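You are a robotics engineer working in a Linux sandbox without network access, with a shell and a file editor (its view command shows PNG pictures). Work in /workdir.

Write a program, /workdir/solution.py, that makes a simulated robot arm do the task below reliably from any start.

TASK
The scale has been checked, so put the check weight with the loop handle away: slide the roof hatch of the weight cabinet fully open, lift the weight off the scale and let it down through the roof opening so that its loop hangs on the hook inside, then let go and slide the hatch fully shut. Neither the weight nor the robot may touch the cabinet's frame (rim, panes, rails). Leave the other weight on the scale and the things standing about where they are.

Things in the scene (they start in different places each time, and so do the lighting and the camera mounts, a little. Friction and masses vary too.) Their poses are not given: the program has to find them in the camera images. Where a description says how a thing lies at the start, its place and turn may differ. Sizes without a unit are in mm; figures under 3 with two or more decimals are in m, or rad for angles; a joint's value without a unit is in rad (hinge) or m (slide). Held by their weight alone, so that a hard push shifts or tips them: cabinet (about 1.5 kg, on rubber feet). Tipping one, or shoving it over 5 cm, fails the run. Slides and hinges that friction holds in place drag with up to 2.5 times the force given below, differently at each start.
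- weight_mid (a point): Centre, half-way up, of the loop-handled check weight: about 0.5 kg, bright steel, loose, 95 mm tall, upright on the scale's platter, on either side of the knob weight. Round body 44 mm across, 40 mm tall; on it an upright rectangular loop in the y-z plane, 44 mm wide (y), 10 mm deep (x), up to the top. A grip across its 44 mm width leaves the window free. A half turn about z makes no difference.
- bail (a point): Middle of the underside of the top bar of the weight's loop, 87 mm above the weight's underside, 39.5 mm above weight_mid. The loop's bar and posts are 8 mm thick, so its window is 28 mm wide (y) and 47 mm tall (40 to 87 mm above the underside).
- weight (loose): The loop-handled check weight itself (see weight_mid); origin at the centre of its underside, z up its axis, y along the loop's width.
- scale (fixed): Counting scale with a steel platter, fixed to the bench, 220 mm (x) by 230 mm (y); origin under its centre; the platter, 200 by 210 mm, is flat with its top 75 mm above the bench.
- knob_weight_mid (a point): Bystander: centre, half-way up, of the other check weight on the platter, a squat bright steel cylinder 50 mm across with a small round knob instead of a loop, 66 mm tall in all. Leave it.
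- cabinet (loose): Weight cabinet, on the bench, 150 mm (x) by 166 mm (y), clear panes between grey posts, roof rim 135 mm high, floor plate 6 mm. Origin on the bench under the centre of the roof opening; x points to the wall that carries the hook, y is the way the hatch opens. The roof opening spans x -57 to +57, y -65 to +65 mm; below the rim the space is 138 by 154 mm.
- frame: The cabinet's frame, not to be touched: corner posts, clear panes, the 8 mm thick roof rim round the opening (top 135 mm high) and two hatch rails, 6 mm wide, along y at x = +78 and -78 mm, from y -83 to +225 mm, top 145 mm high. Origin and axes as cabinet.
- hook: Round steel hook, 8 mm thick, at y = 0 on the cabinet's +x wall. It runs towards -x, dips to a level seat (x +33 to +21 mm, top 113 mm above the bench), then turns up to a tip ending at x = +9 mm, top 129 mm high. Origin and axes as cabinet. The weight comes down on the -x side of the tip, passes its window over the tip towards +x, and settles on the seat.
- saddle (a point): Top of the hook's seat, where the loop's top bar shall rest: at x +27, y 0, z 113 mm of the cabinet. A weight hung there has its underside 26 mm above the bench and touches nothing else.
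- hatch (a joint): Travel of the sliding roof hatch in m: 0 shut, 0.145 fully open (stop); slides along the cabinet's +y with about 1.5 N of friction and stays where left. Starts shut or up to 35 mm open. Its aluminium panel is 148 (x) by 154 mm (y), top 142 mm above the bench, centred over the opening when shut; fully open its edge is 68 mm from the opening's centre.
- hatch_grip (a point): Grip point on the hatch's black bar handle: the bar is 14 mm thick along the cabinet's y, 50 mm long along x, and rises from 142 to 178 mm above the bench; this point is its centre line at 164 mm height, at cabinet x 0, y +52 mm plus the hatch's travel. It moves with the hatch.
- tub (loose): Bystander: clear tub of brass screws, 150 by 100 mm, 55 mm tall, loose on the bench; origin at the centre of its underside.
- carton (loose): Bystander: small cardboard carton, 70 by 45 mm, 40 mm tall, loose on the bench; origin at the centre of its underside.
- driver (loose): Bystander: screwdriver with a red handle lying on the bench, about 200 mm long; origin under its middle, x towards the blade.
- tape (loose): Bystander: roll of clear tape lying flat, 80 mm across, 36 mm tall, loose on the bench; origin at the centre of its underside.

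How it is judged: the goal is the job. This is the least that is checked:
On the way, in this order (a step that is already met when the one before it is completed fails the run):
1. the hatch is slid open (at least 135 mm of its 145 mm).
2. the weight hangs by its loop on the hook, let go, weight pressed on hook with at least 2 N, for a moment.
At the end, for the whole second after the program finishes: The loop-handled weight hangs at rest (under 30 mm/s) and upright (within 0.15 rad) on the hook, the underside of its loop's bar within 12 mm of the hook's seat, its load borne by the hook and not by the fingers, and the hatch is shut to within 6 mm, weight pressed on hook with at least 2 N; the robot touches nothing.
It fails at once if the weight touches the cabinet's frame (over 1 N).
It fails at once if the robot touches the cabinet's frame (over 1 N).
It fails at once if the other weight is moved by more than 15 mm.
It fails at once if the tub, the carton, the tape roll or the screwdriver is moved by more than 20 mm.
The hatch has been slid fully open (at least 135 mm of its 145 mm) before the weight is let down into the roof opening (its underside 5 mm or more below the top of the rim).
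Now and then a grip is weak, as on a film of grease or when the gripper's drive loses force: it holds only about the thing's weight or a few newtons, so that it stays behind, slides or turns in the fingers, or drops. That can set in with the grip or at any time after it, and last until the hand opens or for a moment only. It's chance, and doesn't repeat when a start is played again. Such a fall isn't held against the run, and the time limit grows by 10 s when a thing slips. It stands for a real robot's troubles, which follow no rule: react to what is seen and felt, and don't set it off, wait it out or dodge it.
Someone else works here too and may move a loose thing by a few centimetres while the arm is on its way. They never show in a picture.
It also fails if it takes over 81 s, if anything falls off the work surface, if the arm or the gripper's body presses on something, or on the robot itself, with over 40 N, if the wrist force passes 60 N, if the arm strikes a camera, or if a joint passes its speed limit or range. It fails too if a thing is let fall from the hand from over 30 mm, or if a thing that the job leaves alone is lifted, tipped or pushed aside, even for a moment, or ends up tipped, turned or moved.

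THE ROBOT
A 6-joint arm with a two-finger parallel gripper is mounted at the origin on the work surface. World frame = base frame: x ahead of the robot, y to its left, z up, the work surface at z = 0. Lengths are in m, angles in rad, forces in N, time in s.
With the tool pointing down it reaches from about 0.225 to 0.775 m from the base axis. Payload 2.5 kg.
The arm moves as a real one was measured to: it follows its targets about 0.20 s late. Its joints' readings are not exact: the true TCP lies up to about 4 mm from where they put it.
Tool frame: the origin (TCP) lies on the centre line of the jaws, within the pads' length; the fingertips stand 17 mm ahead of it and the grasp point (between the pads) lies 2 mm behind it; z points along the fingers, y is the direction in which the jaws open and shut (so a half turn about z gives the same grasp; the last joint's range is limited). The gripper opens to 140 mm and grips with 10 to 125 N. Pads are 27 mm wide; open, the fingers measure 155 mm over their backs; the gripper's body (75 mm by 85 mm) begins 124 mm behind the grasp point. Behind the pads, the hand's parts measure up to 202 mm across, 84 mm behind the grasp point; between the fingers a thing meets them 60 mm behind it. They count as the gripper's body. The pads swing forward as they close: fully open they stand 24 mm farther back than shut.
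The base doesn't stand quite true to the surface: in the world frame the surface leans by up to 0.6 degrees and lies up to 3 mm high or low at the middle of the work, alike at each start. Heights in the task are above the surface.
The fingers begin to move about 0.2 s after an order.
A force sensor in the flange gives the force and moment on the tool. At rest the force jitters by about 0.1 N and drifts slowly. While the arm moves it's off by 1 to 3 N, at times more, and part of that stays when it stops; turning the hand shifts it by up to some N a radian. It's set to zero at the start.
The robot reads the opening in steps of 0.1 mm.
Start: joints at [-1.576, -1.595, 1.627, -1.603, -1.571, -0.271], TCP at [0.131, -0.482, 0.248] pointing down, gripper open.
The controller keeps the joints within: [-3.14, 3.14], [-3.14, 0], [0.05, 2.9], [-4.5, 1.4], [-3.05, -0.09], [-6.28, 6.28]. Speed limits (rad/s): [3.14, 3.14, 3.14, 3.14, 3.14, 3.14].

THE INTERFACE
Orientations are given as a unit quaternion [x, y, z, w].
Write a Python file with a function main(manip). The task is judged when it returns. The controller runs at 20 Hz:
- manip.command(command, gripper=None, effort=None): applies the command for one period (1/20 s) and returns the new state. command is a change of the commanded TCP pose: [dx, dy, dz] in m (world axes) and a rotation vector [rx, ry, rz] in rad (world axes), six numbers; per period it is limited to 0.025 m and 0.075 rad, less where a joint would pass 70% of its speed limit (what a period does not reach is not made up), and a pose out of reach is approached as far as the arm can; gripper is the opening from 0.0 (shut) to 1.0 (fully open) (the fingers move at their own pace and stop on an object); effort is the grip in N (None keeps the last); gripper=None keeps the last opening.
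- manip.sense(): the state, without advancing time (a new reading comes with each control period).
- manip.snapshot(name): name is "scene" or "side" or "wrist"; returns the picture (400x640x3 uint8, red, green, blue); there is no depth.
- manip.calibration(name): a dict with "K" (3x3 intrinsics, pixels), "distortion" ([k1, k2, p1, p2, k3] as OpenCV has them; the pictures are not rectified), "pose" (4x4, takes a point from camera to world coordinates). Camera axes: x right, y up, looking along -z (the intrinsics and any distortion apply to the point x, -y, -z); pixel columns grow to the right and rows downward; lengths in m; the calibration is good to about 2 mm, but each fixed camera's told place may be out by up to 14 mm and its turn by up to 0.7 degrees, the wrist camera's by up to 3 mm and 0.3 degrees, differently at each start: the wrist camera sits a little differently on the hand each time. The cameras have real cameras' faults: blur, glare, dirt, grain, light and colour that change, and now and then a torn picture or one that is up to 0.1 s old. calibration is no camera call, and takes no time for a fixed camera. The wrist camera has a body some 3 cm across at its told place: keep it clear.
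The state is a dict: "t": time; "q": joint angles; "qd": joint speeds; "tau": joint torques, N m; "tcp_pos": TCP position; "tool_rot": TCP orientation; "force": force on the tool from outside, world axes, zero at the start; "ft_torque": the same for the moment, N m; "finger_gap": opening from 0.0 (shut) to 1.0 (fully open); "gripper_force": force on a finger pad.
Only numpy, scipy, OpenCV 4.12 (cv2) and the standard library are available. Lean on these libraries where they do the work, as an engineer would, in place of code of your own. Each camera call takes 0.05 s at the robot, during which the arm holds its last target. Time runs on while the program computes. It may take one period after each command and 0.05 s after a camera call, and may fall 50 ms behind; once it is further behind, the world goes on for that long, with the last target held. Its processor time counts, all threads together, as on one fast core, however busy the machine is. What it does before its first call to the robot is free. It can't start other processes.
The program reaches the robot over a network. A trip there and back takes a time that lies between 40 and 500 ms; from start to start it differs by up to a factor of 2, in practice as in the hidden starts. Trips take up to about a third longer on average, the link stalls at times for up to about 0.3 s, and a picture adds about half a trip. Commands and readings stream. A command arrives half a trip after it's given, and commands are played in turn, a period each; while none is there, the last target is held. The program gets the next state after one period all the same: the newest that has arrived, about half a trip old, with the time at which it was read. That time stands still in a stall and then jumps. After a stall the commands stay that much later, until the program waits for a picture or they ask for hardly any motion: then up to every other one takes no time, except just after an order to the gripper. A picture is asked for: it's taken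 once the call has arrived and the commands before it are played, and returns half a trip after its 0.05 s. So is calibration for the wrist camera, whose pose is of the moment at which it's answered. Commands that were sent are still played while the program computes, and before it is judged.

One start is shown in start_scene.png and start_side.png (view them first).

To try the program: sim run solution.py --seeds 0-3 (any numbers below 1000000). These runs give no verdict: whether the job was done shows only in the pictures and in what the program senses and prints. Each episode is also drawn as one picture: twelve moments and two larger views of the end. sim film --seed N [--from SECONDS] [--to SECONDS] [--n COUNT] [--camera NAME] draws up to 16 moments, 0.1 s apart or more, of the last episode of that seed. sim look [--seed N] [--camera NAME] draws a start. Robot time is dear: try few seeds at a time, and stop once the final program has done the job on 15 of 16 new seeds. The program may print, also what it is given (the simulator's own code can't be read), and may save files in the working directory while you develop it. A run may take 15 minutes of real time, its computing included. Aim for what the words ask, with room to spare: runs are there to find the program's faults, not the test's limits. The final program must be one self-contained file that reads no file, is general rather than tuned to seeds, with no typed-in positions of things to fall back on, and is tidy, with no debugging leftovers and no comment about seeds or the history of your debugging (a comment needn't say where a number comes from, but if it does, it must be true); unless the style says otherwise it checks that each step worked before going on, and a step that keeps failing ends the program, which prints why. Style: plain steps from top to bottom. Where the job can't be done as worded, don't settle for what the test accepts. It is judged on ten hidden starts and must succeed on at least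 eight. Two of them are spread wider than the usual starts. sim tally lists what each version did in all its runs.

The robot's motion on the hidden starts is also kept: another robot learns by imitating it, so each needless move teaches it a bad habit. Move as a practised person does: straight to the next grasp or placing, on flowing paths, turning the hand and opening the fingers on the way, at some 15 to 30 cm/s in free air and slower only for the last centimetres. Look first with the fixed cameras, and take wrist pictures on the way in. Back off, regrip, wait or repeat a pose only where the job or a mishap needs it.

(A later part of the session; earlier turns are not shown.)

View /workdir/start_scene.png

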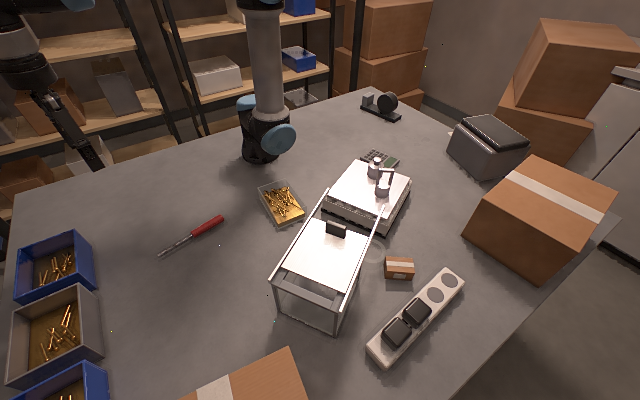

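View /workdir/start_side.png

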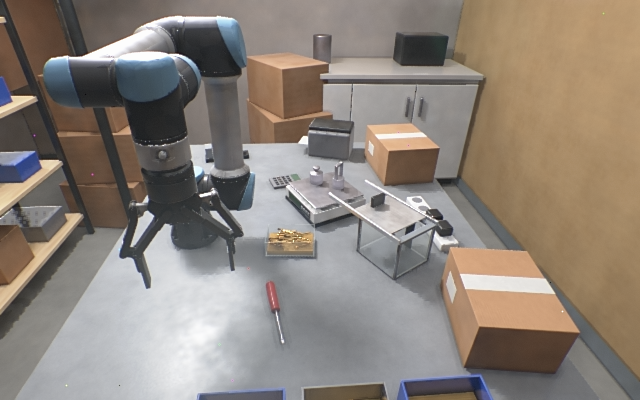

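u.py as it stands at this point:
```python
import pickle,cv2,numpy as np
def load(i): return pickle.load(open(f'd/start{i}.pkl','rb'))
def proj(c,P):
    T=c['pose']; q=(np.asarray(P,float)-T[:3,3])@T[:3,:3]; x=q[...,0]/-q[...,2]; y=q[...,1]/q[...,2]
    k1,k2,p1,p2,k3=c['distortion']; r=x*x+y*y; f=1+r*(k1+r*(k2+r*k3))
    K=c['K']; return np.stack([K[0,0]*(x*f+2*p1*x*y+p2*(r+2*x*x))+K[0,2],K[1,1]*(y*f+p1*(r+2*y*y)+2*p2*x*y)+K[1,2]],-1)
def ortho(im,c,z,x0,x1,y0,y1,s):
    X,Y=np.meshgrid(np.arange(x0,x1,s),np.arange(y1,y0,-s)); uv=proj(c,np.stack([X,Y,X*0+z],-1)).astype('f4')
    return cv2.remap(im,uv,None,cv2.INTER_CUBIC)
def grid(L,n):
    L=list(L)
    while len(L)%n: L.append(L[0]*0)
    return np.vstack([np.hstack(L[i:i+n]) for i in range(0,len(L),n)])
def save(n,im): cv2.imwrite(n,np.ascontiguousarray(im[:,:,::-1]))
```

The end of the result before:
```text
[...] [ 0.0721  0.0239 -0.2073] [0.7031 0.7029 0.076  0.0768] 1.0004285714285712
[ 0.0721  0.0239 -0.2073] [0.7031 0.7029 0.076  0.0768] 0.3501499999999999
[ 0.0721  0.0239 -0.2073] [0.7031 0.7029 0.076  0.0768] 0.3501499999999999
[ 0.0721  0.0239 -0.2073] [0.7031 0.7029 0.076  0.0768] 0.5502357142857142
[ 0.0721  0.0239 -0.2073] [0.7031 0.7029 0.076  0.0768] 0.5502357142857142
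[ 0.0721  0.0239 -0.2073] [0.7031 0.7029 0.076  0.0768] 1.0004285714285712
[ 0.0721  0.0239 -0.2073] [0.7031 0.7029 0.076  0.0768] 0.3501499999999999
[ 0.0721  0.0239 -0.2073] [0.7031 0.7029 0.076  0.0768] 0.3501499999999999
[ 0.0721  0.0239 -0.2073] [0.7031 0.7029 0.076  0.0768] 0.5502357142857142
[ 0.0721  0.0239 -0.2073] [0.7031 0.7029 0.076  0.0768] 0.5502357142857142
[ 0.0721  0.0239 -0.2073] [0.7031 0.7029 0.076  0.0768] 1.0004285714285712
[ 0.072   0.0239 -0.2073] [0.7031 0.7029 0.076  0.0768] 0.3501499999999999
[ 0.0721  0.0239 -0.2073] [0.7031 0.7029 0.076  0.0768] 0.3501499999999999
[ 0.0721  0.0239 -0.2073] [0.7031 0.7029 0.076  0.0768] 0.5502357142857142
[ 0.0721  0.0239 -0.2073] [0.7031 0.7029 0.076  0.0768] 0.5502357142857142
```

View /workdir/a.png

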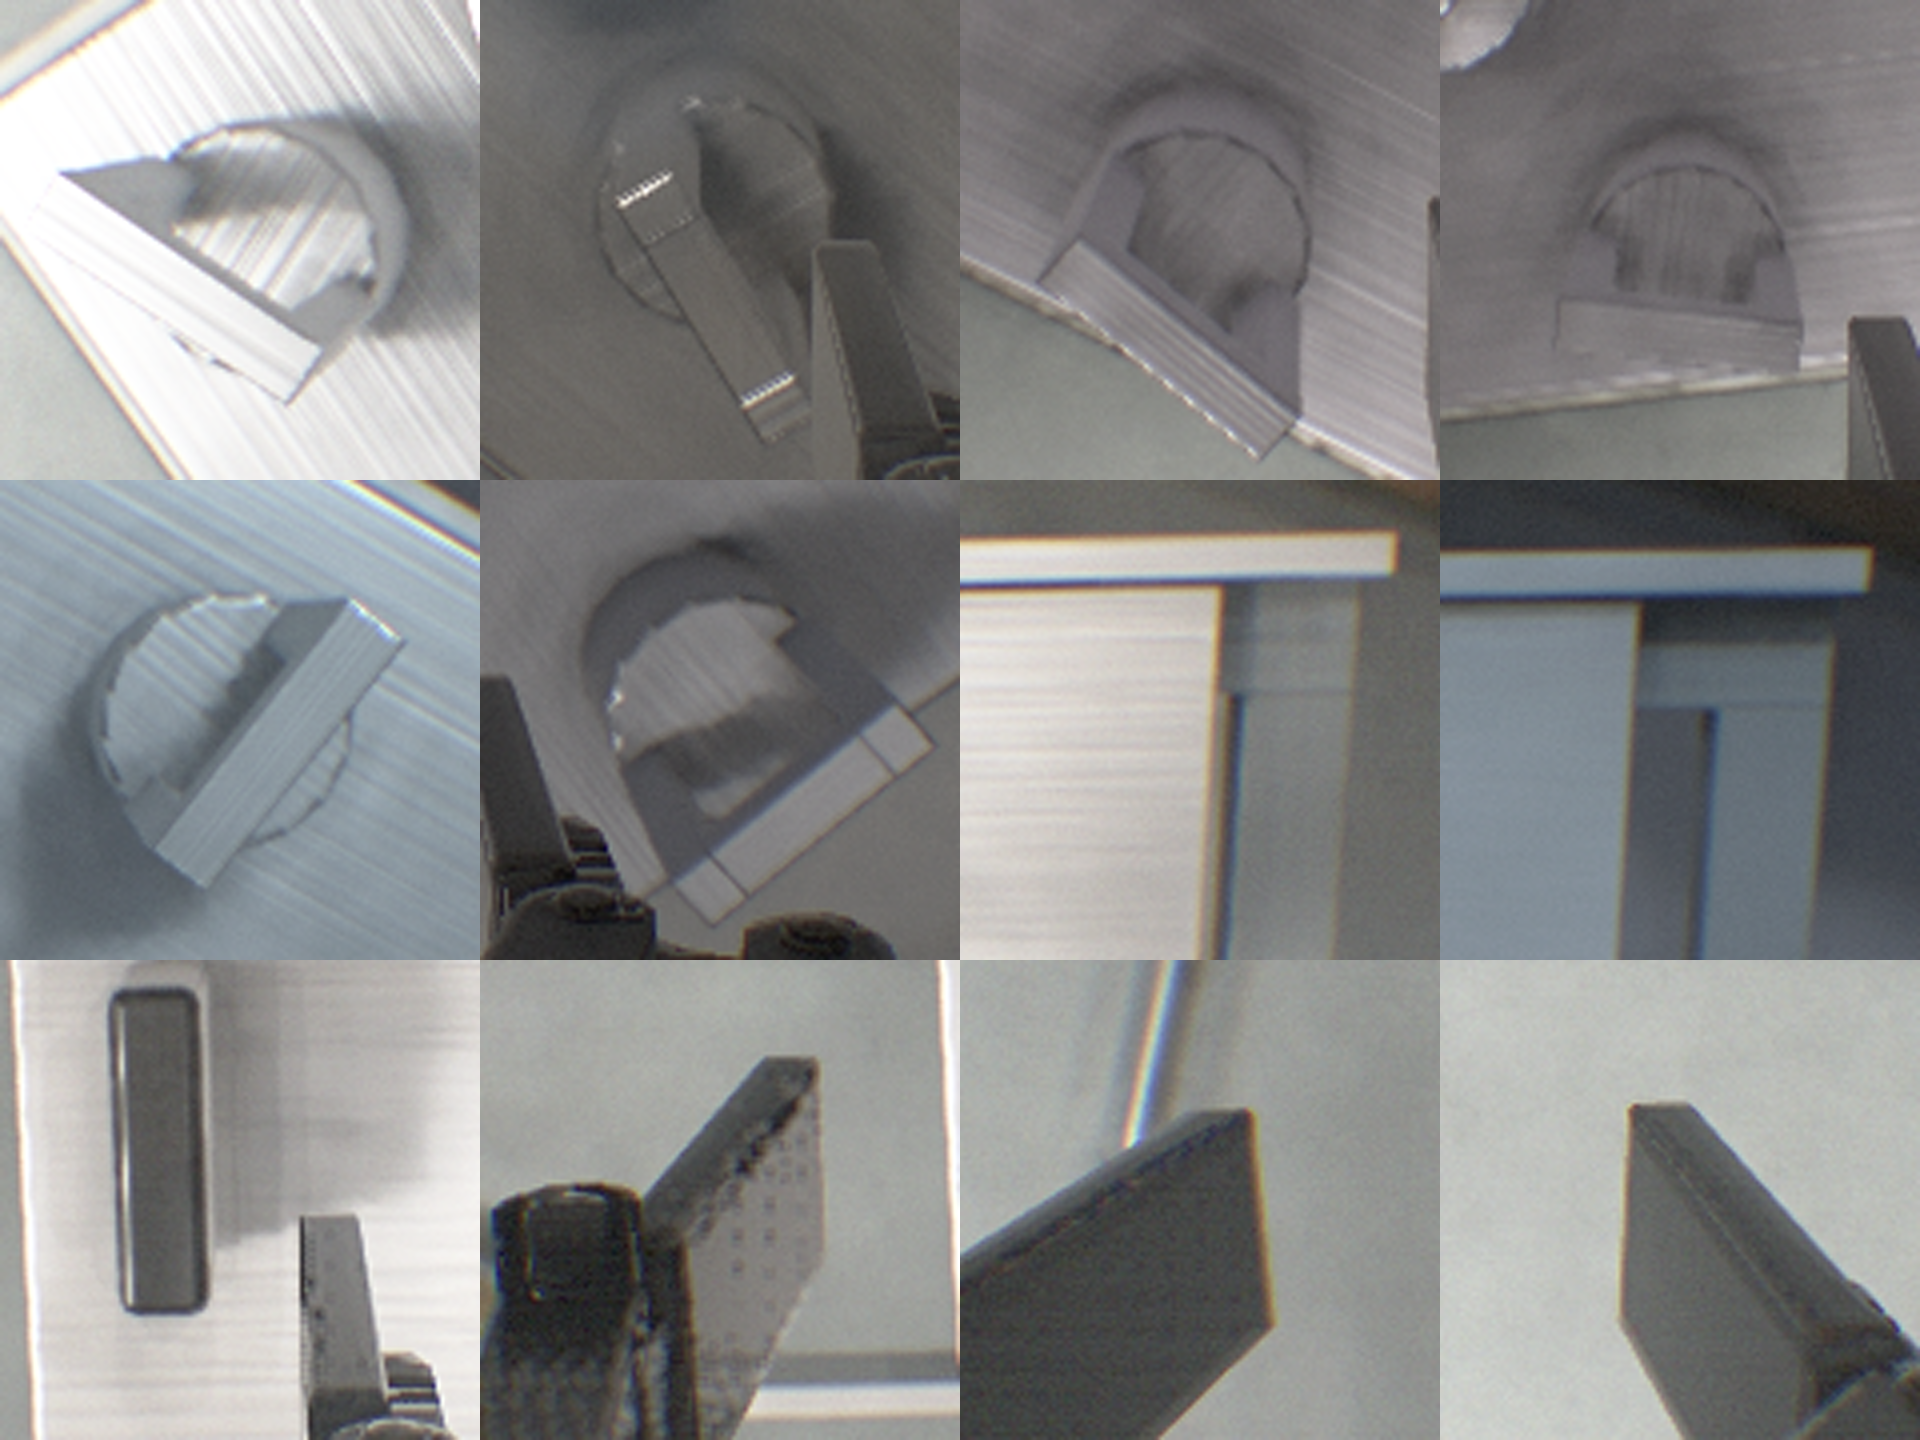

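```bash
cd /workdir; cat > vis.py <<'E'
"""Hang the loop-handled check weight on the hook in the weight cabinet and shut the hatch.

Things are found by matching edge models, built from their given sizes, with the pictures:
roughly in the fixed cameras, then exactly in the wrist camera on the way in.
A pose is an array [x, y, z, yaw, hatch travel, tilt, spin] in m and rad.
"""
import cv2
import numpy as np
from scipy import fft
from scipy.ndimage import convolve1d, maximum_filter
from scipy.spatial.transform import Rotation

MM = 0.001
X, Y, Z, YAW, TRAVEL, TILT, SPIN = range(7)
RANDOM = np.random.default_rng(0)


class Failure(Exception):
    """A step that could not be done."""


# ---------------------------------------------------------------- geometry

def make_pose(x=0.0, y=0.0, z=0.0, yaw=0.0, travel=0.0, tilt=0.0, spin=0.0):
    return np.array([x, y, z, yaw, travel, tilt, spin], float)


def turn_of(pose):
    return Rotation.from_euler("ZYZ", pose[[YAW, TILT, SPIN]]).as_matrix()


def point_of(pose, x, y, z):
    """World position of a point given in a thing's own frame."""
    return pose[:3] + turn_of(pose) @ [x, y, z]


def wrap(angle, period=2 * np.pi):
    return (angle + period / 2) % period - period / 2


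# ---------------------------------------------------------------- edge models

class Model:
    """Edge points of a thing and the solids that hide them. Sizes are given in mm."""

    def __init__(self, step):
        self.step = step
        self.edges = np.zeros((0, 8))  # point, tangent, moves with the hatch, importance
        self.boxes = []
        self.drums = []

    def add(self, points, tangents, slides, importance):
        ones = np.ones((len(points), 1))
        rows = np.hstack([points * MM, tangents * ones, slides * ones, importance * ones])
        self.edges = np.vstack([self.edges, rows])

    def line(self, a, b, slides=False, importance=1.0):
        a, b = np.array(a, float), np.array(b, float)
        length = np.linalg.norm(b - a)
        count = max(2, round(length / self.step))
        shares = (np.arange(count)[:, None] + 0.5) / count
        self.add(a + shares * (b - a), (b - a) / length, slides, importance * length / count / self.step)

    def rectangle(self, xs, ys, z, slides=False, importance=(1.0, 1.0)):
        for y in ys:
            self.line((xs[0], y, z), (xs[1], y, z), slides, importance[0])
        for x in xs:
            self.line((x, ys[0], z), (x, ys[1], z), slides, importance[1])

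    def uprights(self, xs, ys, zs, slides=False, importance=1.0):
        for x in xs:
            for y in ys:
                self.line((x, y, zs[0]), (x, y, zs[1]), slides, importance)

    def circle(self, radius, z, importance=1.0):
        angles = np.linspace(0, 2 * np.pi, round(2 * np.pi * radius / self.step), endpoint=False)
        c, s = np.cos(angles), np.sin(angles)
        self.add(np.c_[radius * c, radius * s, z + 0 * c], np.c_[-s, c, 0 * c], False, importance)

    def box(self, xs, ys, zs, slides=False):
        self.boxes.append((np.sort(np.array([xs, ys, zs]) * MM).T, slides))

    def drum(self, radius, height):
        self.drums.append((radius * MM, height * MM))

    def seen_from(self, eye, travel):
        """The edge rows that can be seen from a point in the thing's frame."""
        rows = self.edges
        for radius, height in self.drums:
            for side in (-1, 1):
                out = side * np.array([-eye[1], eye[0]]) * radius / np.hypot(*eye[:2])
                zs = np.arange(self.step / 2, height / MM, self.step) * MM
                rows = np.vstack([rows, [[*out, z, 0, 0, 1, 0, 1] for z in zs]])
        points = rows[:, :3] + np.outer(rows[:, 6], [0, travel, 0])
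        rays = eye - points + 1e-9
        seen = np.ones(len(rows), bool)
        for (low, high), slides in self.boxes:
            start = points - [0, travel * slides, 0]
            a, b = (low + 0.2 * MM - start) / rays, (high - 0.2 * MM - start) / rays
            seen &= np.maximum(np.minimum(a, b).max(1), 0) > np.maximum(a, b).min(1)
        for radius, height in self.drums:
            a, b = (0.2 * MM - points[:, 2]) / rays[:, 2], (height - 0.2 * MM - points[:, 2]) / rays[:, 2]
            enter, leave = np.maximum(np.minimum(a, b), 0), np.maximum(a, b)
            nearest = np.clip(-(points[:, :2] * rays[:, :2]).sum(1) / (rays[:, :2] ** 2).sum(1), enter, leave)
            miss = np.linalg.norm(points[:, :2] + nearest[:, None] * rays[:, :2], axis=1)
            seen &= (leave < enter) | (miss > radius - 0.3 * MM)
        return rows[seen]


def cabinet_model(step, far):
    """From afar the posts and the floor plate show well; from above, the roof does."""
    m = Model(step)
    for s in (-1, 1):
        m.rectangle((75 * s, 81 * s), (-83, 225), 145, importance=(3.0, 0.6))
        m.box((75 * s, 81 * s), (-83, 225), (135, 145))
        m.box((57 * s, 75 * s), (-83, 83), (127, 135))
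        m.box((-75, 75), (65 * s, 83 * s), (127, 135))
    m.line((-75, -83, 135), (75, -83, 135))
    m.rectangle((-57, 57), (-65, 65), 135)
    m.rectangle((-74, 74), (-77, 77), 142, slides=True, importance=(1.0, 0.3))
    m.box((-74, 74), (-77, 77), (136, 142), slides=True)
    m.rectangle((-25, 25), (45, 59), 177, slides=True, importance=(1.5, 1.5))
    m.box((-25, 25), (45, 59), (142, 177), slides=True)
    if far:
        m.rectangle((-25, 25), (45, 59), 142, slides=True, importance=(2.0, 2.0))
        m.uprights((-25, 25), (45, 59), (142, 177), slides=True)
        m.uprights((-72, 72), (-80, 80), (6, 127))
        m.rectangle((-75, 75), (-83, 83), 3, importance=(0.7, 0.7))
    else:
        for y in (-4, 4):
            m.line((12, y, 122), (21, y, 109))
            m.line((21, y, 109), (40, y, 109))
    return m


def scale_model():
    m = Model(10)
    m.rectangle((-100, 100), (-105, 105), 75)
    m.box((-100, 100), (-105, 105), (60, 75))
    for z in (0, 12, 55):
        m.rectangle((-110, 110), (-115, 115), z)
    m.box((-110, 110), (-115, 115), (0, 55))
    return m


def weight_model(step):
    m = Model(step)
    m.rectangle((-5, 5), (-22, 22), 95, importance=(2.0, 1.5))
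    m.rectangle((-5, 5), (-14, 14), 87, importance=(0.0, 0.7))
    m.box((-5, 5), (-22, 22), (87, 95))
    m.uprights((-5, 5), (-22, 22), (40, 95), importance=0.5)
    m.uprights((-5, 5), (-14, 14), (40, 87), importance=0.5)
    for s in (-1, 1):
        m.box((-5, 5), (14 * s, 22 * s), (40, 95))
    m.circle(21.5, 40)
    m.circle(22, 0, importance=0.7)
    m.drum(21.7, 40)
    return m


def fingertip_reach(gap):
    """How far the fingertips stand ahead of the TCP: the pads swing on 100 mm links."""
    return 0.017 + 0.1 * (np.sqrt(1 - (gap / 0.2 - 0.049) ** 2) - 0.9988)


def finger_model(gap):
    """Outline of the two pads in a frame at the TCP with z up."""
    m = Model(1.5)
    tip, inner = -fingertip_reach(gap) / MM, gap / 2 / MM
    for s in (-1, 1):
        m.line((-13.5, inner * s, tip), (13.5, inner * s, tip))
        m.line((13.5, inner * s, tip), (13.5, (inner + 7.5) * s, tip), importance=3.0)
        m.line((-13.5, inner * s, tip), (-13.5, inner * s, tip + 25))
        m.line((13.5, (inner + 7.5) * s, tip), (13.5, (inner + 7.5) * s, tip + 25))
    return m


# ---------------------------------------------------------------- pictures

def edge_field(grey, blur):
    """Edge strength (0 to 1) and doubled edge direction of each pixel, as two channels."""
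    grey = cv2.GaussianBlur(grey, (0, 0), blur)
    gx, gy = cv2.Sobel(grey, -1, 1, 0, scale=0.125), cv2.Sobel(grey, -1, 0, 1, scale=0.125)
    power = gx * gx + gy * gy
    grain = max(3 * float(np.median(power[::4, ::4])), 0.3)
    norm = 0.5 * power + cv2.blur(power, (7, 7)) + grain
    return cv2.merge([(gx * gx - gy * gy) / norm, 2 * gx * gy / norm])


class View:
    """A picture with the camera that took it."""

    def __init__(self, picture, lens, camera):
        self.lens, self.camera = lens, camera.copy()
        self.grey = cv2.cvtColor(picture, cv2.COLOR_RGB2GRAY).astype(np.float32)
        self.clear = np.zeros_like(self.grey)
        self.clear[2:-2, 2:-2] = 1
        self.field = cv2.GaussianBlur(edge_field(self.grey, 0.6), (0, 0), 0.7)

    def project(self, points):
        local = (points - self.camera[:3, 3]) @ self.camera[:3, :3]
        depth = np.maximum(-local[..., 2], 0.01)
        x, y = np.clip(local[..., 0] / depth, -1.3, 1.3), np.clip(-local[..., 1] / depth, -0.9, 0.9)
        k1, k2, p1, p2, k3 = self.lens["distortion"]
        r = x * x + y * y
        radial = 1 + r * (k1 + r * (k2 + r * k3))
        K = self.lens["K"]
        u = K[0, 0] * (x * radial + 2 * p1 * x * y + p2 * (r + 2 * x * x)) + K[0, 2]
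        v = K[1, 1] * (y * radial + p1 * (r + 2 * y * y) + 2 * p2 * x * y) + K[1, 2]
        return np.stack([u, v], -1).astype(np.float32)

    def hide(self, pose, xs, ys, zs):
        """Leave out the part of the picture that a box covers."""
        corners = np.array([point_of(pose, x, y, z) for x in xs for y in ys for z in zs])
        cv2.fillConvexPoly(self.clear, cv2.convexHull(self.project(corners).round().astype(np.int32)), 0)

    def hide_fingers(self, hand, gap):
        tip, inner = -fingertip_reach(gap), gap / 2
        for s in (-1, 1):
            self.hide(hand, (-0.015, 0.015), (s * (inner - 0.001), s * (inner + 0.009)), (tip - 0.001, tip + 0.07))
            self.hide(hand, (-0.016, 0.016), (s * inner, s * (inner + 0.02)), (tip + 0.04, tip + 0.07))
            self.hide(hand, (-0.02, 0.019), (s * inner, s * (inner + 0.045)), (tip + 0.065, tip + 0.11))
            self.hide(hand, (-0.02, 0.019), (s * 0.012, s * 0.07), (tip + 0.1, tip + 0.13))


def lookup(image, pixels):
    return cv2.remap(image, pixels, None, cv2.INTER_LINEAR)


class Overlay:
    """A model laid over a view, to score small changes of its pose quickly."""

    def __init__(self, view, model, pose, free):
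        rows = model.seen_from(turn_of(pose).T @ (view.camera[:3, 3] - pose[:3]), pose[TRAVEL])

        def pixels(p, along=0.0):
            local = rows[:, :3] + along * rows[:, 3:6] + np.outer(rows[:, 6], [0, p[TRAVEL], 0])
            return view.project(local @ turn_of(p).T + p[:3])

        self.view, self.pixels = view, pixels(pose)
        self.slopes = np.array([(pixels(pose + 0.002 * np.eye(7)[i]) - self.pixels).ravel() / 0.002 for i in free],
                               np.float32).reshape(len(free), self.pixels.size)
        du, dv = (pixels(pose, MM) - self.pixels).T
        length = np.hypot(du, dv) + 1e-6
        self.across = np.c_[dv * dv - du * du, -2 * du * dv] / (length * length)[:, None]
        self.importance = (rows[:, 7] * length / np.percentile(length, 90)).astype(np.float32)
        self.whole = self.importance.sum()
        self.importance *= lookup(view.clear, self.pixels[None])[0]

    def scores(self, changes):
        pixels = self.pixels + (changes.astype(np.float32) @ self.slopes).reshape(len(changes), -1, 2)
        field = lookup(self.view.field, pixels)
        match = field[..., 0] * self.across[:, 0] + field[..., 1] * self.across[:, 1]
        return np.maximum(match, 0) @ self.importance


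def fit(views, model, pose, spread, rounds=2):
    """The best pose near a guess, and its score. spread tells how far off each figure may be."""
    pose, free = pose.copy(), np.flatnonzero(spread)
    for round_ in range(rounds):
        overlays = [Overlay(view, model, pose, free) for view in views]
        best, cover = np.zeros(len(free)), np.diag((spread[free] * 0.4 ** round_) ** 2)
        for _ in range(5):
            changes = RANDOM.multivariate_normal(best, cover, 160)
            changes[0] = best
            scores = sum(overlay.scores(changes) for overlay in overlays)
            elite = changes[np.argsort(-scores)[:14]]
            best, cover = elite[0], 0.8 * np.cov(elite.T) + 0.1 * cover
        pose[free] += best
    weights = sum(max(overlay.importance.sum(), 0.6 * overlay.whole) for overlay in overlays)
    return pose, float(scores.max() / weights)


class Finder:
    """Searches a square of the bench for a model's level edges at all turns, by correlation."""

    def __init__(self, model, levels, cell, size, yaws, travel=0.0):
        self.cell, self.size, self.yaws = cell, size, yaws
        self.spectra = {}
        rows = model.edges[np.abs(model.edges[:, 5]) < 0.1]
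        nearest = np.abs(rows[:, 2:3] - np.array(levels) * MM)
        for i, level in enumerate(levels):
            own = rows[(nearest.argmin(1) == i) & (nearest.min(1) < 4 * MM)]
            points = (own[:, 0] + 1j * (own[:, 1] + travel * own[:, 6])) / cell
            across = -(own[:, 3] + 1j * own[:, 4]) ** 2 * own[:, 7]
            stencils = np.zeros((len(yaws), size, size), np.complex64)
            for stencil, turn in zip(stencils, np.exp(1j * yaws)):
                at = np.round(points * turn)
                np.add.at(stencil, (at.imag.astype(int), at.real.astype(int)), across * turn ** 2)
            self.spectra[level * MM] = np.conj(fft.fft2(stencils))

    def scores(self, view, centre):
        """Match by turn, y and x for the thing standing at the height of centre."""
        steps = (np.arange(self.size) - self.size / 2) * self.cell
        xs, ys = np.meshgrid(centre[0] + steps, centre[1] + steps)
        total = 0
        for level, spectrum in self.spectra.items():
            pixels = view.project(np.dstack([xs, ys, np.full_like(xs, centre[2] + level)]))
            plan = cv2.remap(view.grey, pixels, None, cv2.INTER_LINEAR, borderMode=cv2.BORDER_REPLICATE)
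            field = edge_field(plan, 0.7) * lookup(view.clear, pixels)[..., None]
            field = cv2.GaussianBlur(field, (0, 0), 0.7) - cv2.blur(field, (15, 15))
            total = total + fft.fft2(field.view(np.complex64)[..., 0]) * spectrum
        return fft.ifft2(total, overwrite_x=True).real

    def peaks(self, scores, centre, count):
        best = scores.max(0)
        rows, columns = np.nonzero(best == maximum_filter(best, 7))
        order = np.argsort(-best[rows, columns])[:count]
        return [make_pose(centre[0] + (c - self.size / 2) * self.cell, centre[1] + (r - self.size / 2) * self.cell,
                          centre[2], self.yaws[scores[:, r, c].argmax()])
                for r, c in zip(rows[order], columns[order])]
E
cat >> u.py <<'E'
def draw(view,model,pose,im,f=1,col=(255,0,0)):
    import vis
    o=vis.Overlay(view,model,pose,[0]); im=im.copy() if f==1 else cv2.resize(im,None,fx=f,fy=f,interpolation=cv2.INTER_CUBIC)
    for (u,v),w in zip(o.pixels,o.importance):
        if w>0: cv2.circle(im,(int(round((u+.5)*f-.5)),int(round((v+.5)*f-.5))),1 if f>1 else 0,col,-1)
    return im
def hand(s):
    import vis
    R=vis.Rotation.from_quat(s['tool_rot']).as_matrix(); return vis.make_pose(*s['tcp_pos'],np.arctan2(R[1,0],R[0,0]))
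E
cat > t1.py <<'E'
from u import *; from vis import *; import time
np.set_printoptions(precision=2,suppress=True,linewidth=170)
L=[];A=[]
for i in range(12):
    d=load(i); im,c=d['wrist']; v=View(im,c,c['pose']); h=hand(d['s']); m=finger_model(.14)
    t=time.time();p,s=fit([v],m,h,make_pose(.002,.002,.002,.002),3); e=np.r_[turn_of(h).T@(p-h)[:3],p[3]-h[3]]*1e3;A.append(e);print(i,e,round(s,2),time.time()-t)
    if i<3: L.append(draw(v,m,p,im,3)[660:1100,150:1500])
    if i in(0,2,4,7,5,10):
      for im,c,st in pickle.load(open(f'd/sv{i}.pkl','rb'))[1]:
        v=View(im,c,c['pose']); h=hand(st); m=finger_model(st['finger_gap']*.14)
        p,s=fit([v],m,h,make_pose(.002,.002,.002,.002),3); print('      ',np.r_[turn_of(h).T@(p-h)[:3],p[3]-h[3]]*1e3,round(s,2))
print(np.mean(A,0),np.std(A,0))
save('a.png',grid(L,1))
E
python3 t1.py
```

View /workdir/a.png

```text
0 [-1.57 -1.56  2.64  3.54] 0.72 0.014689445495605469
       [-1.55 -1.52  2.66  3.46] 0.73
       [-1.05 -1.61  4.32  4.65] 0.69
       [-1.71 -1.44  3.06  2.85] 0.69
       [-1.63 -1.49  2.43  5.93] 0.72
       [-1.43 -1.49  3.19  6.11] 0.79
1 [-1.14  1.14  1.79  6.52] 0.76 0.01490330696105957
2 [-2.02 -1.68  1.13 -2.73] 0.72 0.015300750732421875
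       [-2.04 -1.67  1.03 -2.79] 0.72
       [-1.95 -1.47  1.43 -7.13] 0.74
       [-2.18 -1.44  1.09 -4.35] 0.73
       [-1.95 -1.47  1.24 -5.48] 0.69
       [-1.89 -1.28  1.45  6.62] 0.58
3 [ 0.61 -0.82  3.78  3.36] 0.65 0.011638879776000977
4 [ 0.84 -0.8  -0.24  3.51] 0.72 0.011487722396850586
       [ 0.84 -0.81 -0.27  3.53] 0.73
       [ 0.86 -0.94  0.3   6.33] 0.77
       [ 0.96 -0.95  0.13  1.68] 0.8
       [ 0.91 -0.77  0.76  6.35] 0.74
       [ 0.59 -0.77  0.22 10.24] 0.78
5 [ 2.38 -1.72  0.3  -2.82] 0.73 0.011008739471435547
       [ 2.36 -1.71  0.16 -2.73] 0.72
       [ 2.54 -1.92  0.25  1.  ] 0.73
       [ 2.85 -1.89  3.12 -2.9 ] 0.67
       [ 2.32 -1.6   0.37 -5.56] 0.67
       [ 2.65 -1.68  1.68 -5.61] 0.69
6 [-0.1  -1.74  3.73  6.38] 0.73 0.010776996612548828
7 [-0.27 -0.2   2.81  5.34] 0.67 0.011119604110717773
       [-0.3  -0.2   2.66  5.27] 0.67
       [-0.22 -0.06  3.31  0.78] 0.75
       [-0.81 -0.11  1.95  7.93] 0.77
       [-0.56 -0.15  2.69  6.23] 0.77
       [-0.03 -0.12  3.77  0.12] 0.72
8 [-0.55 -0.04  2.18  0.32] 0.73 0.01150655746459961
9 [ 0.11 -2.26  2.06  3.49] 0.75 0.011811256408691406
10 [-1.41  1.09  0.08  3.53] 0.73 0.01165628433227539
       [-1.41  1.12  0.04  3.52] 0.72
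       [-1.36  1.21  0.88  0.07] 0.81
       [-1.5   1.3   0.33  0.11] 0.82
       [-1.49  1.17  0.24  0.45] 0.8
       [-1.5   1.26  0.23  0.11] 0.69
11 [-2.06 -2.13  0.25  0.27] 0.78 0.011421442031860352
[-0.43 -0.89  1.71  2.56] [1.26 1.12 1.34 3.02]
```

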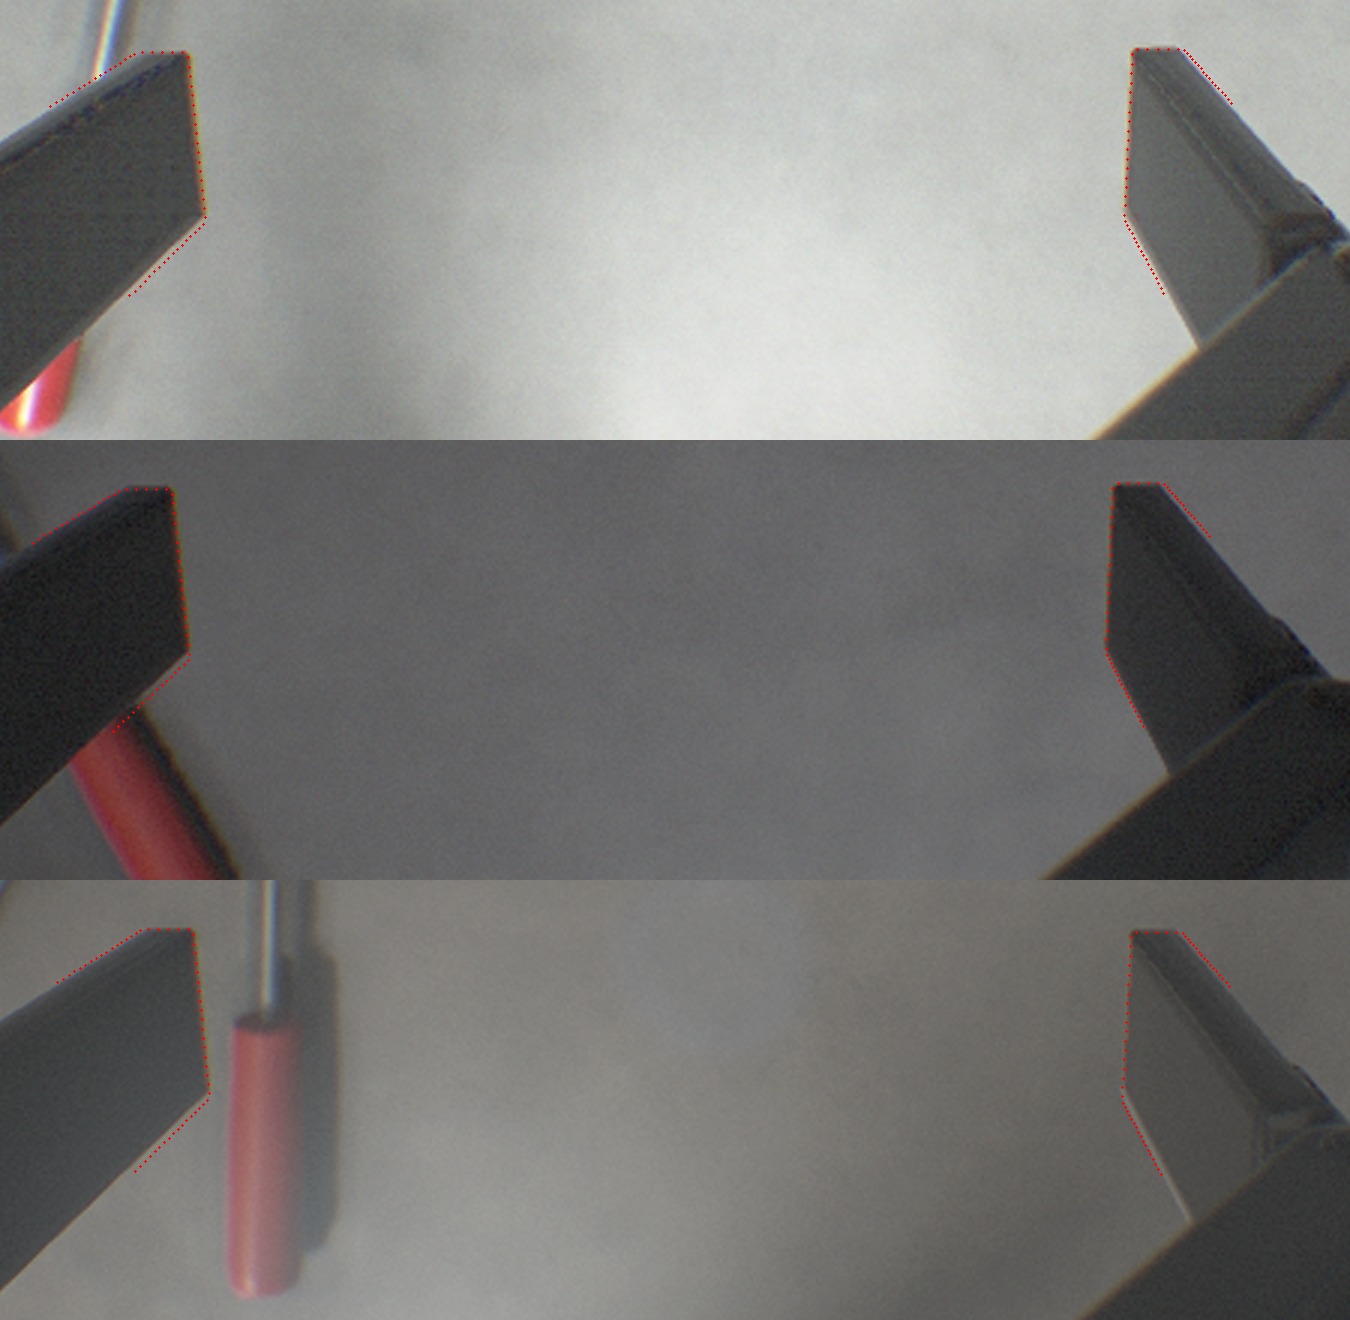

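```bash
cd /workdir; python3 - <<'E'
s=open('vis.py').read()
a=s.index('    m = Model(1.5)');b=s.index('# ---------------------------------------------------------------- pictures')
s=s[:a]+'''    m = Model(1.5)
    tip, inner = 1.3 - fingertip_reach(gap) / MM, gap / 2 / MM
    for s in (-1, 1):
        m.line((-13.1, inner * s, tip), (13.1, inner * s, tip))
        m.line((13.1, inner * s, tip), (13.1, (inner + 7) * s, tip), importance=3.0)
        m.line((-13.1, inner * s, tip), (-13.1, inner * s, tip + 25))
        m.line((13.1, (inner + 7) * s, tip), (13.1, (inner + 7) * s, tip + 25))
    return m


'''+s[b:]
open('vis.py','w').write(s)
E
cat > t2.py <<'E'
from u import *; from vis import *; import time
np.set_printoptions(precision=3,suppress=True,linewidth=170)
CF=cabinet_model(8,True);SC=scale_model();WF=weight_model(3)
cf=Finder(cabinet_model(4,True),(142,135,3,177),.004,256,np.radians(np.arange(-180,180,3)),.017)
sf=Finder(SC,(0,12,55,75),.004,256,np.radians(np.arange(-90,90,4)))
cen=np.array([.5,0,0])
def two(views,finder,model,spread,travel=0):
    S=[finder.scores(v,cen) for v in views]
    S=sum(np.array([cv2.dilate(s,np.ones((5,5),'u1')) for s in x])+.2*x for x in S)
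    R=[]
    for p in finder.peaks(S,cen,3):
        p[TRAVEL]=travel
        r=[fit([v],model,p,spread,3) for v in views]; R.append((r[0][1]+r[1][1],r[0][0],r[1][0]))
    R.sort(key=lambda r:-r[0]); return R
if __name__=='__main__':
  L=[];out={}
  for i in range(12):
    d=load(i); V=[View(d[n][0],d[n][1],d[n][1]['pose']) for n in('scene','side')]
    t=time.time();R=two(V,cf,CF,make_pose(.008,.008,0,.03,.012),.017);t1=time.time()
    print(i,'cab',[round(r[0],2) for r in R],R[0][1][:5],R[0][2][:5],round(t1-t,2))
    Q=two(V,sf,SC,make_pose(.008,.008,0,.03));print('   sc',[round(r[0],2) for r in Q],Q[0][1][:4],Q[0][2][:4],round(time.time()-t1,2))
    out[i]=(R[0],Q[0])
    if i<6:
      for k,n in enumerate(('scene','side')):
        im=draw(V[k],CF,R[0][k+1],d[n][0],2); im=draw(V[k],SC,Q[0][k+1],im[::1],1) if 0 else im
        o=Overlay(V[k],SC,Q[0][k+1],[0])
        for u,v in o.pixels: cv2.circle(im,(int(u*2+1),int(v*2+1)),1,(0,255,0),-1)
        L.append(im[260:720,340+k*180:820+k*180+40][:,:480])
  save('a.png',grid(L,4)); pickle.dump(out,open('d/coarse.pkl','wb'))
E
python3 t2.py
```

View /workdir/a.png

```text
0 cab [1.06, 0.69, 0.68] [ 0.57  -0.296  0.     0.223  0.02 ] [ 0.571 -0.301  0.     0.223  0.019] 0.87
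   sc [0.4, 0.35, 0.29] [ 0.826  0.077  0.    -1.575] [ 0.808  0.075  0.    -1.396] 0.26
1 cab [1.08, 0.65, 0.65] [ 0.616 -0.199  0.    -0.304  0.011] [ 0.607 -0.217  0.    -0.319  0.009] 0.55
   sc [0.98, 0.41, 0.4] [0.569 0.204 0.    0.314] [0.568 0.187 0.    0.306] 0.23
2 cab [1.0, 0.68, 0.64] [ 0.459 -0.343  0.    -0.331  0.02 ] [ 0.46  -0.345  0.    -0.344  0.027] 0.49
   sc [1.12, 0.86, 0.8] [ 0.502  0.33   0.    -0.096] [ 0.524  0.343  0.    -0.097] 0.24
3 cab [1.02, 0.68, 0.63] [ 0.615 -0.179  0.     0.234  0.022] [ 0.612 -0.19   0.     0.224  0.021] 0.51
   sc [0.41, 0.39, 0.38] [0.835 0.03  0.    0.008] [ 0.83  -0.007  0.    -0.025] 0.24
4 cab [1.02, 0.68, 0.57] [ 0.548 -0.245  0.     0.393  0.034] [ 0.55  -0.254  0.     0.386  0.032] 0.64
   sc [0.95, 0.39, 0.34] [0.448 0.197 0.    0.12 ] [0.456 0.193 0.    0.12 ] 0.24
5 cab [0.99, 0.33, 0.29] [ 0.64  -0.138  0.    -0.201  0.018] [ 0.636 -0.123  0.    -0.212  0.016] 0.54
   sc [0.93, 0.45, 0.42] [0.465 0.16  0.    0.099] [0.463 0.181 0.    0.094] 0.26
6 cab [1.16, 0.71, 0.42] [ 0.586 -0.236  0.    -0.217  0.009] [ 0.591 -0.226  0.    -0.24   0.01 ] 0.53
   sc [0.98, 0.4, 0.35] [0.595 0.146 0.    0.022] [0.608 0.157 0.    0.012] 0.26
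7 cab [1.09, 0.66, 0.43] [ 0.579 -0.344  0.     0.162  0.028] [ 0.575 -0.342  0.     0.179  0.027] 0.72
   sc [1.09, 0.94, 0.59] [0.509 0.385 0.    0.097] [0.506 0.391 0.    0.101] 0.26
8 cab [1.02, 0.73, 0.57] [ 0.516 -0.165  0.    -0.17   0.02 ] [ 0.497 -0.18   0.    -0.185  0.022] 0.51
   sc [0.94, 0.38, 0.37] [0.503 0.286 0.    0.137] [0.501 0.287 0.    0.109] 0.24
9 cab [1.09, 0.69, 0.52] [ 0.614 -0.234  0.    -0.374  0.022] [ 0.608 -0.239  0.    -0.386  0.024] 0.51
   sc [1.11, 0.84, 0.33] [0.459 0.217 0.    0.246] [0.459 0.219 0.    0.242] 0.23
10 cab [1.14, 0.79, 0.63] [ 0.58  -0.292  0.    -0.514  0.026] [ 0.576 -0.282  0.    -0.533  0.026] 0.54
   sc [1.25, 1.25, 0.42] [ 0.507  0.162  0.    -0.328] [ 0.506  0.183  0.    -0.32 ] 0.26
11 cab [1.12, 0.81, 0.64] [ 0.426 -0.328  0.    -0.058  0.013] [ 0.432 -0.319  0.    -0.067  0.02 ] 0.49
   sc [0.99, 0.46, 0.36] [0.553 0.182 0.    0.792] [0.567 0.214 0.    0.813] 0.23
```

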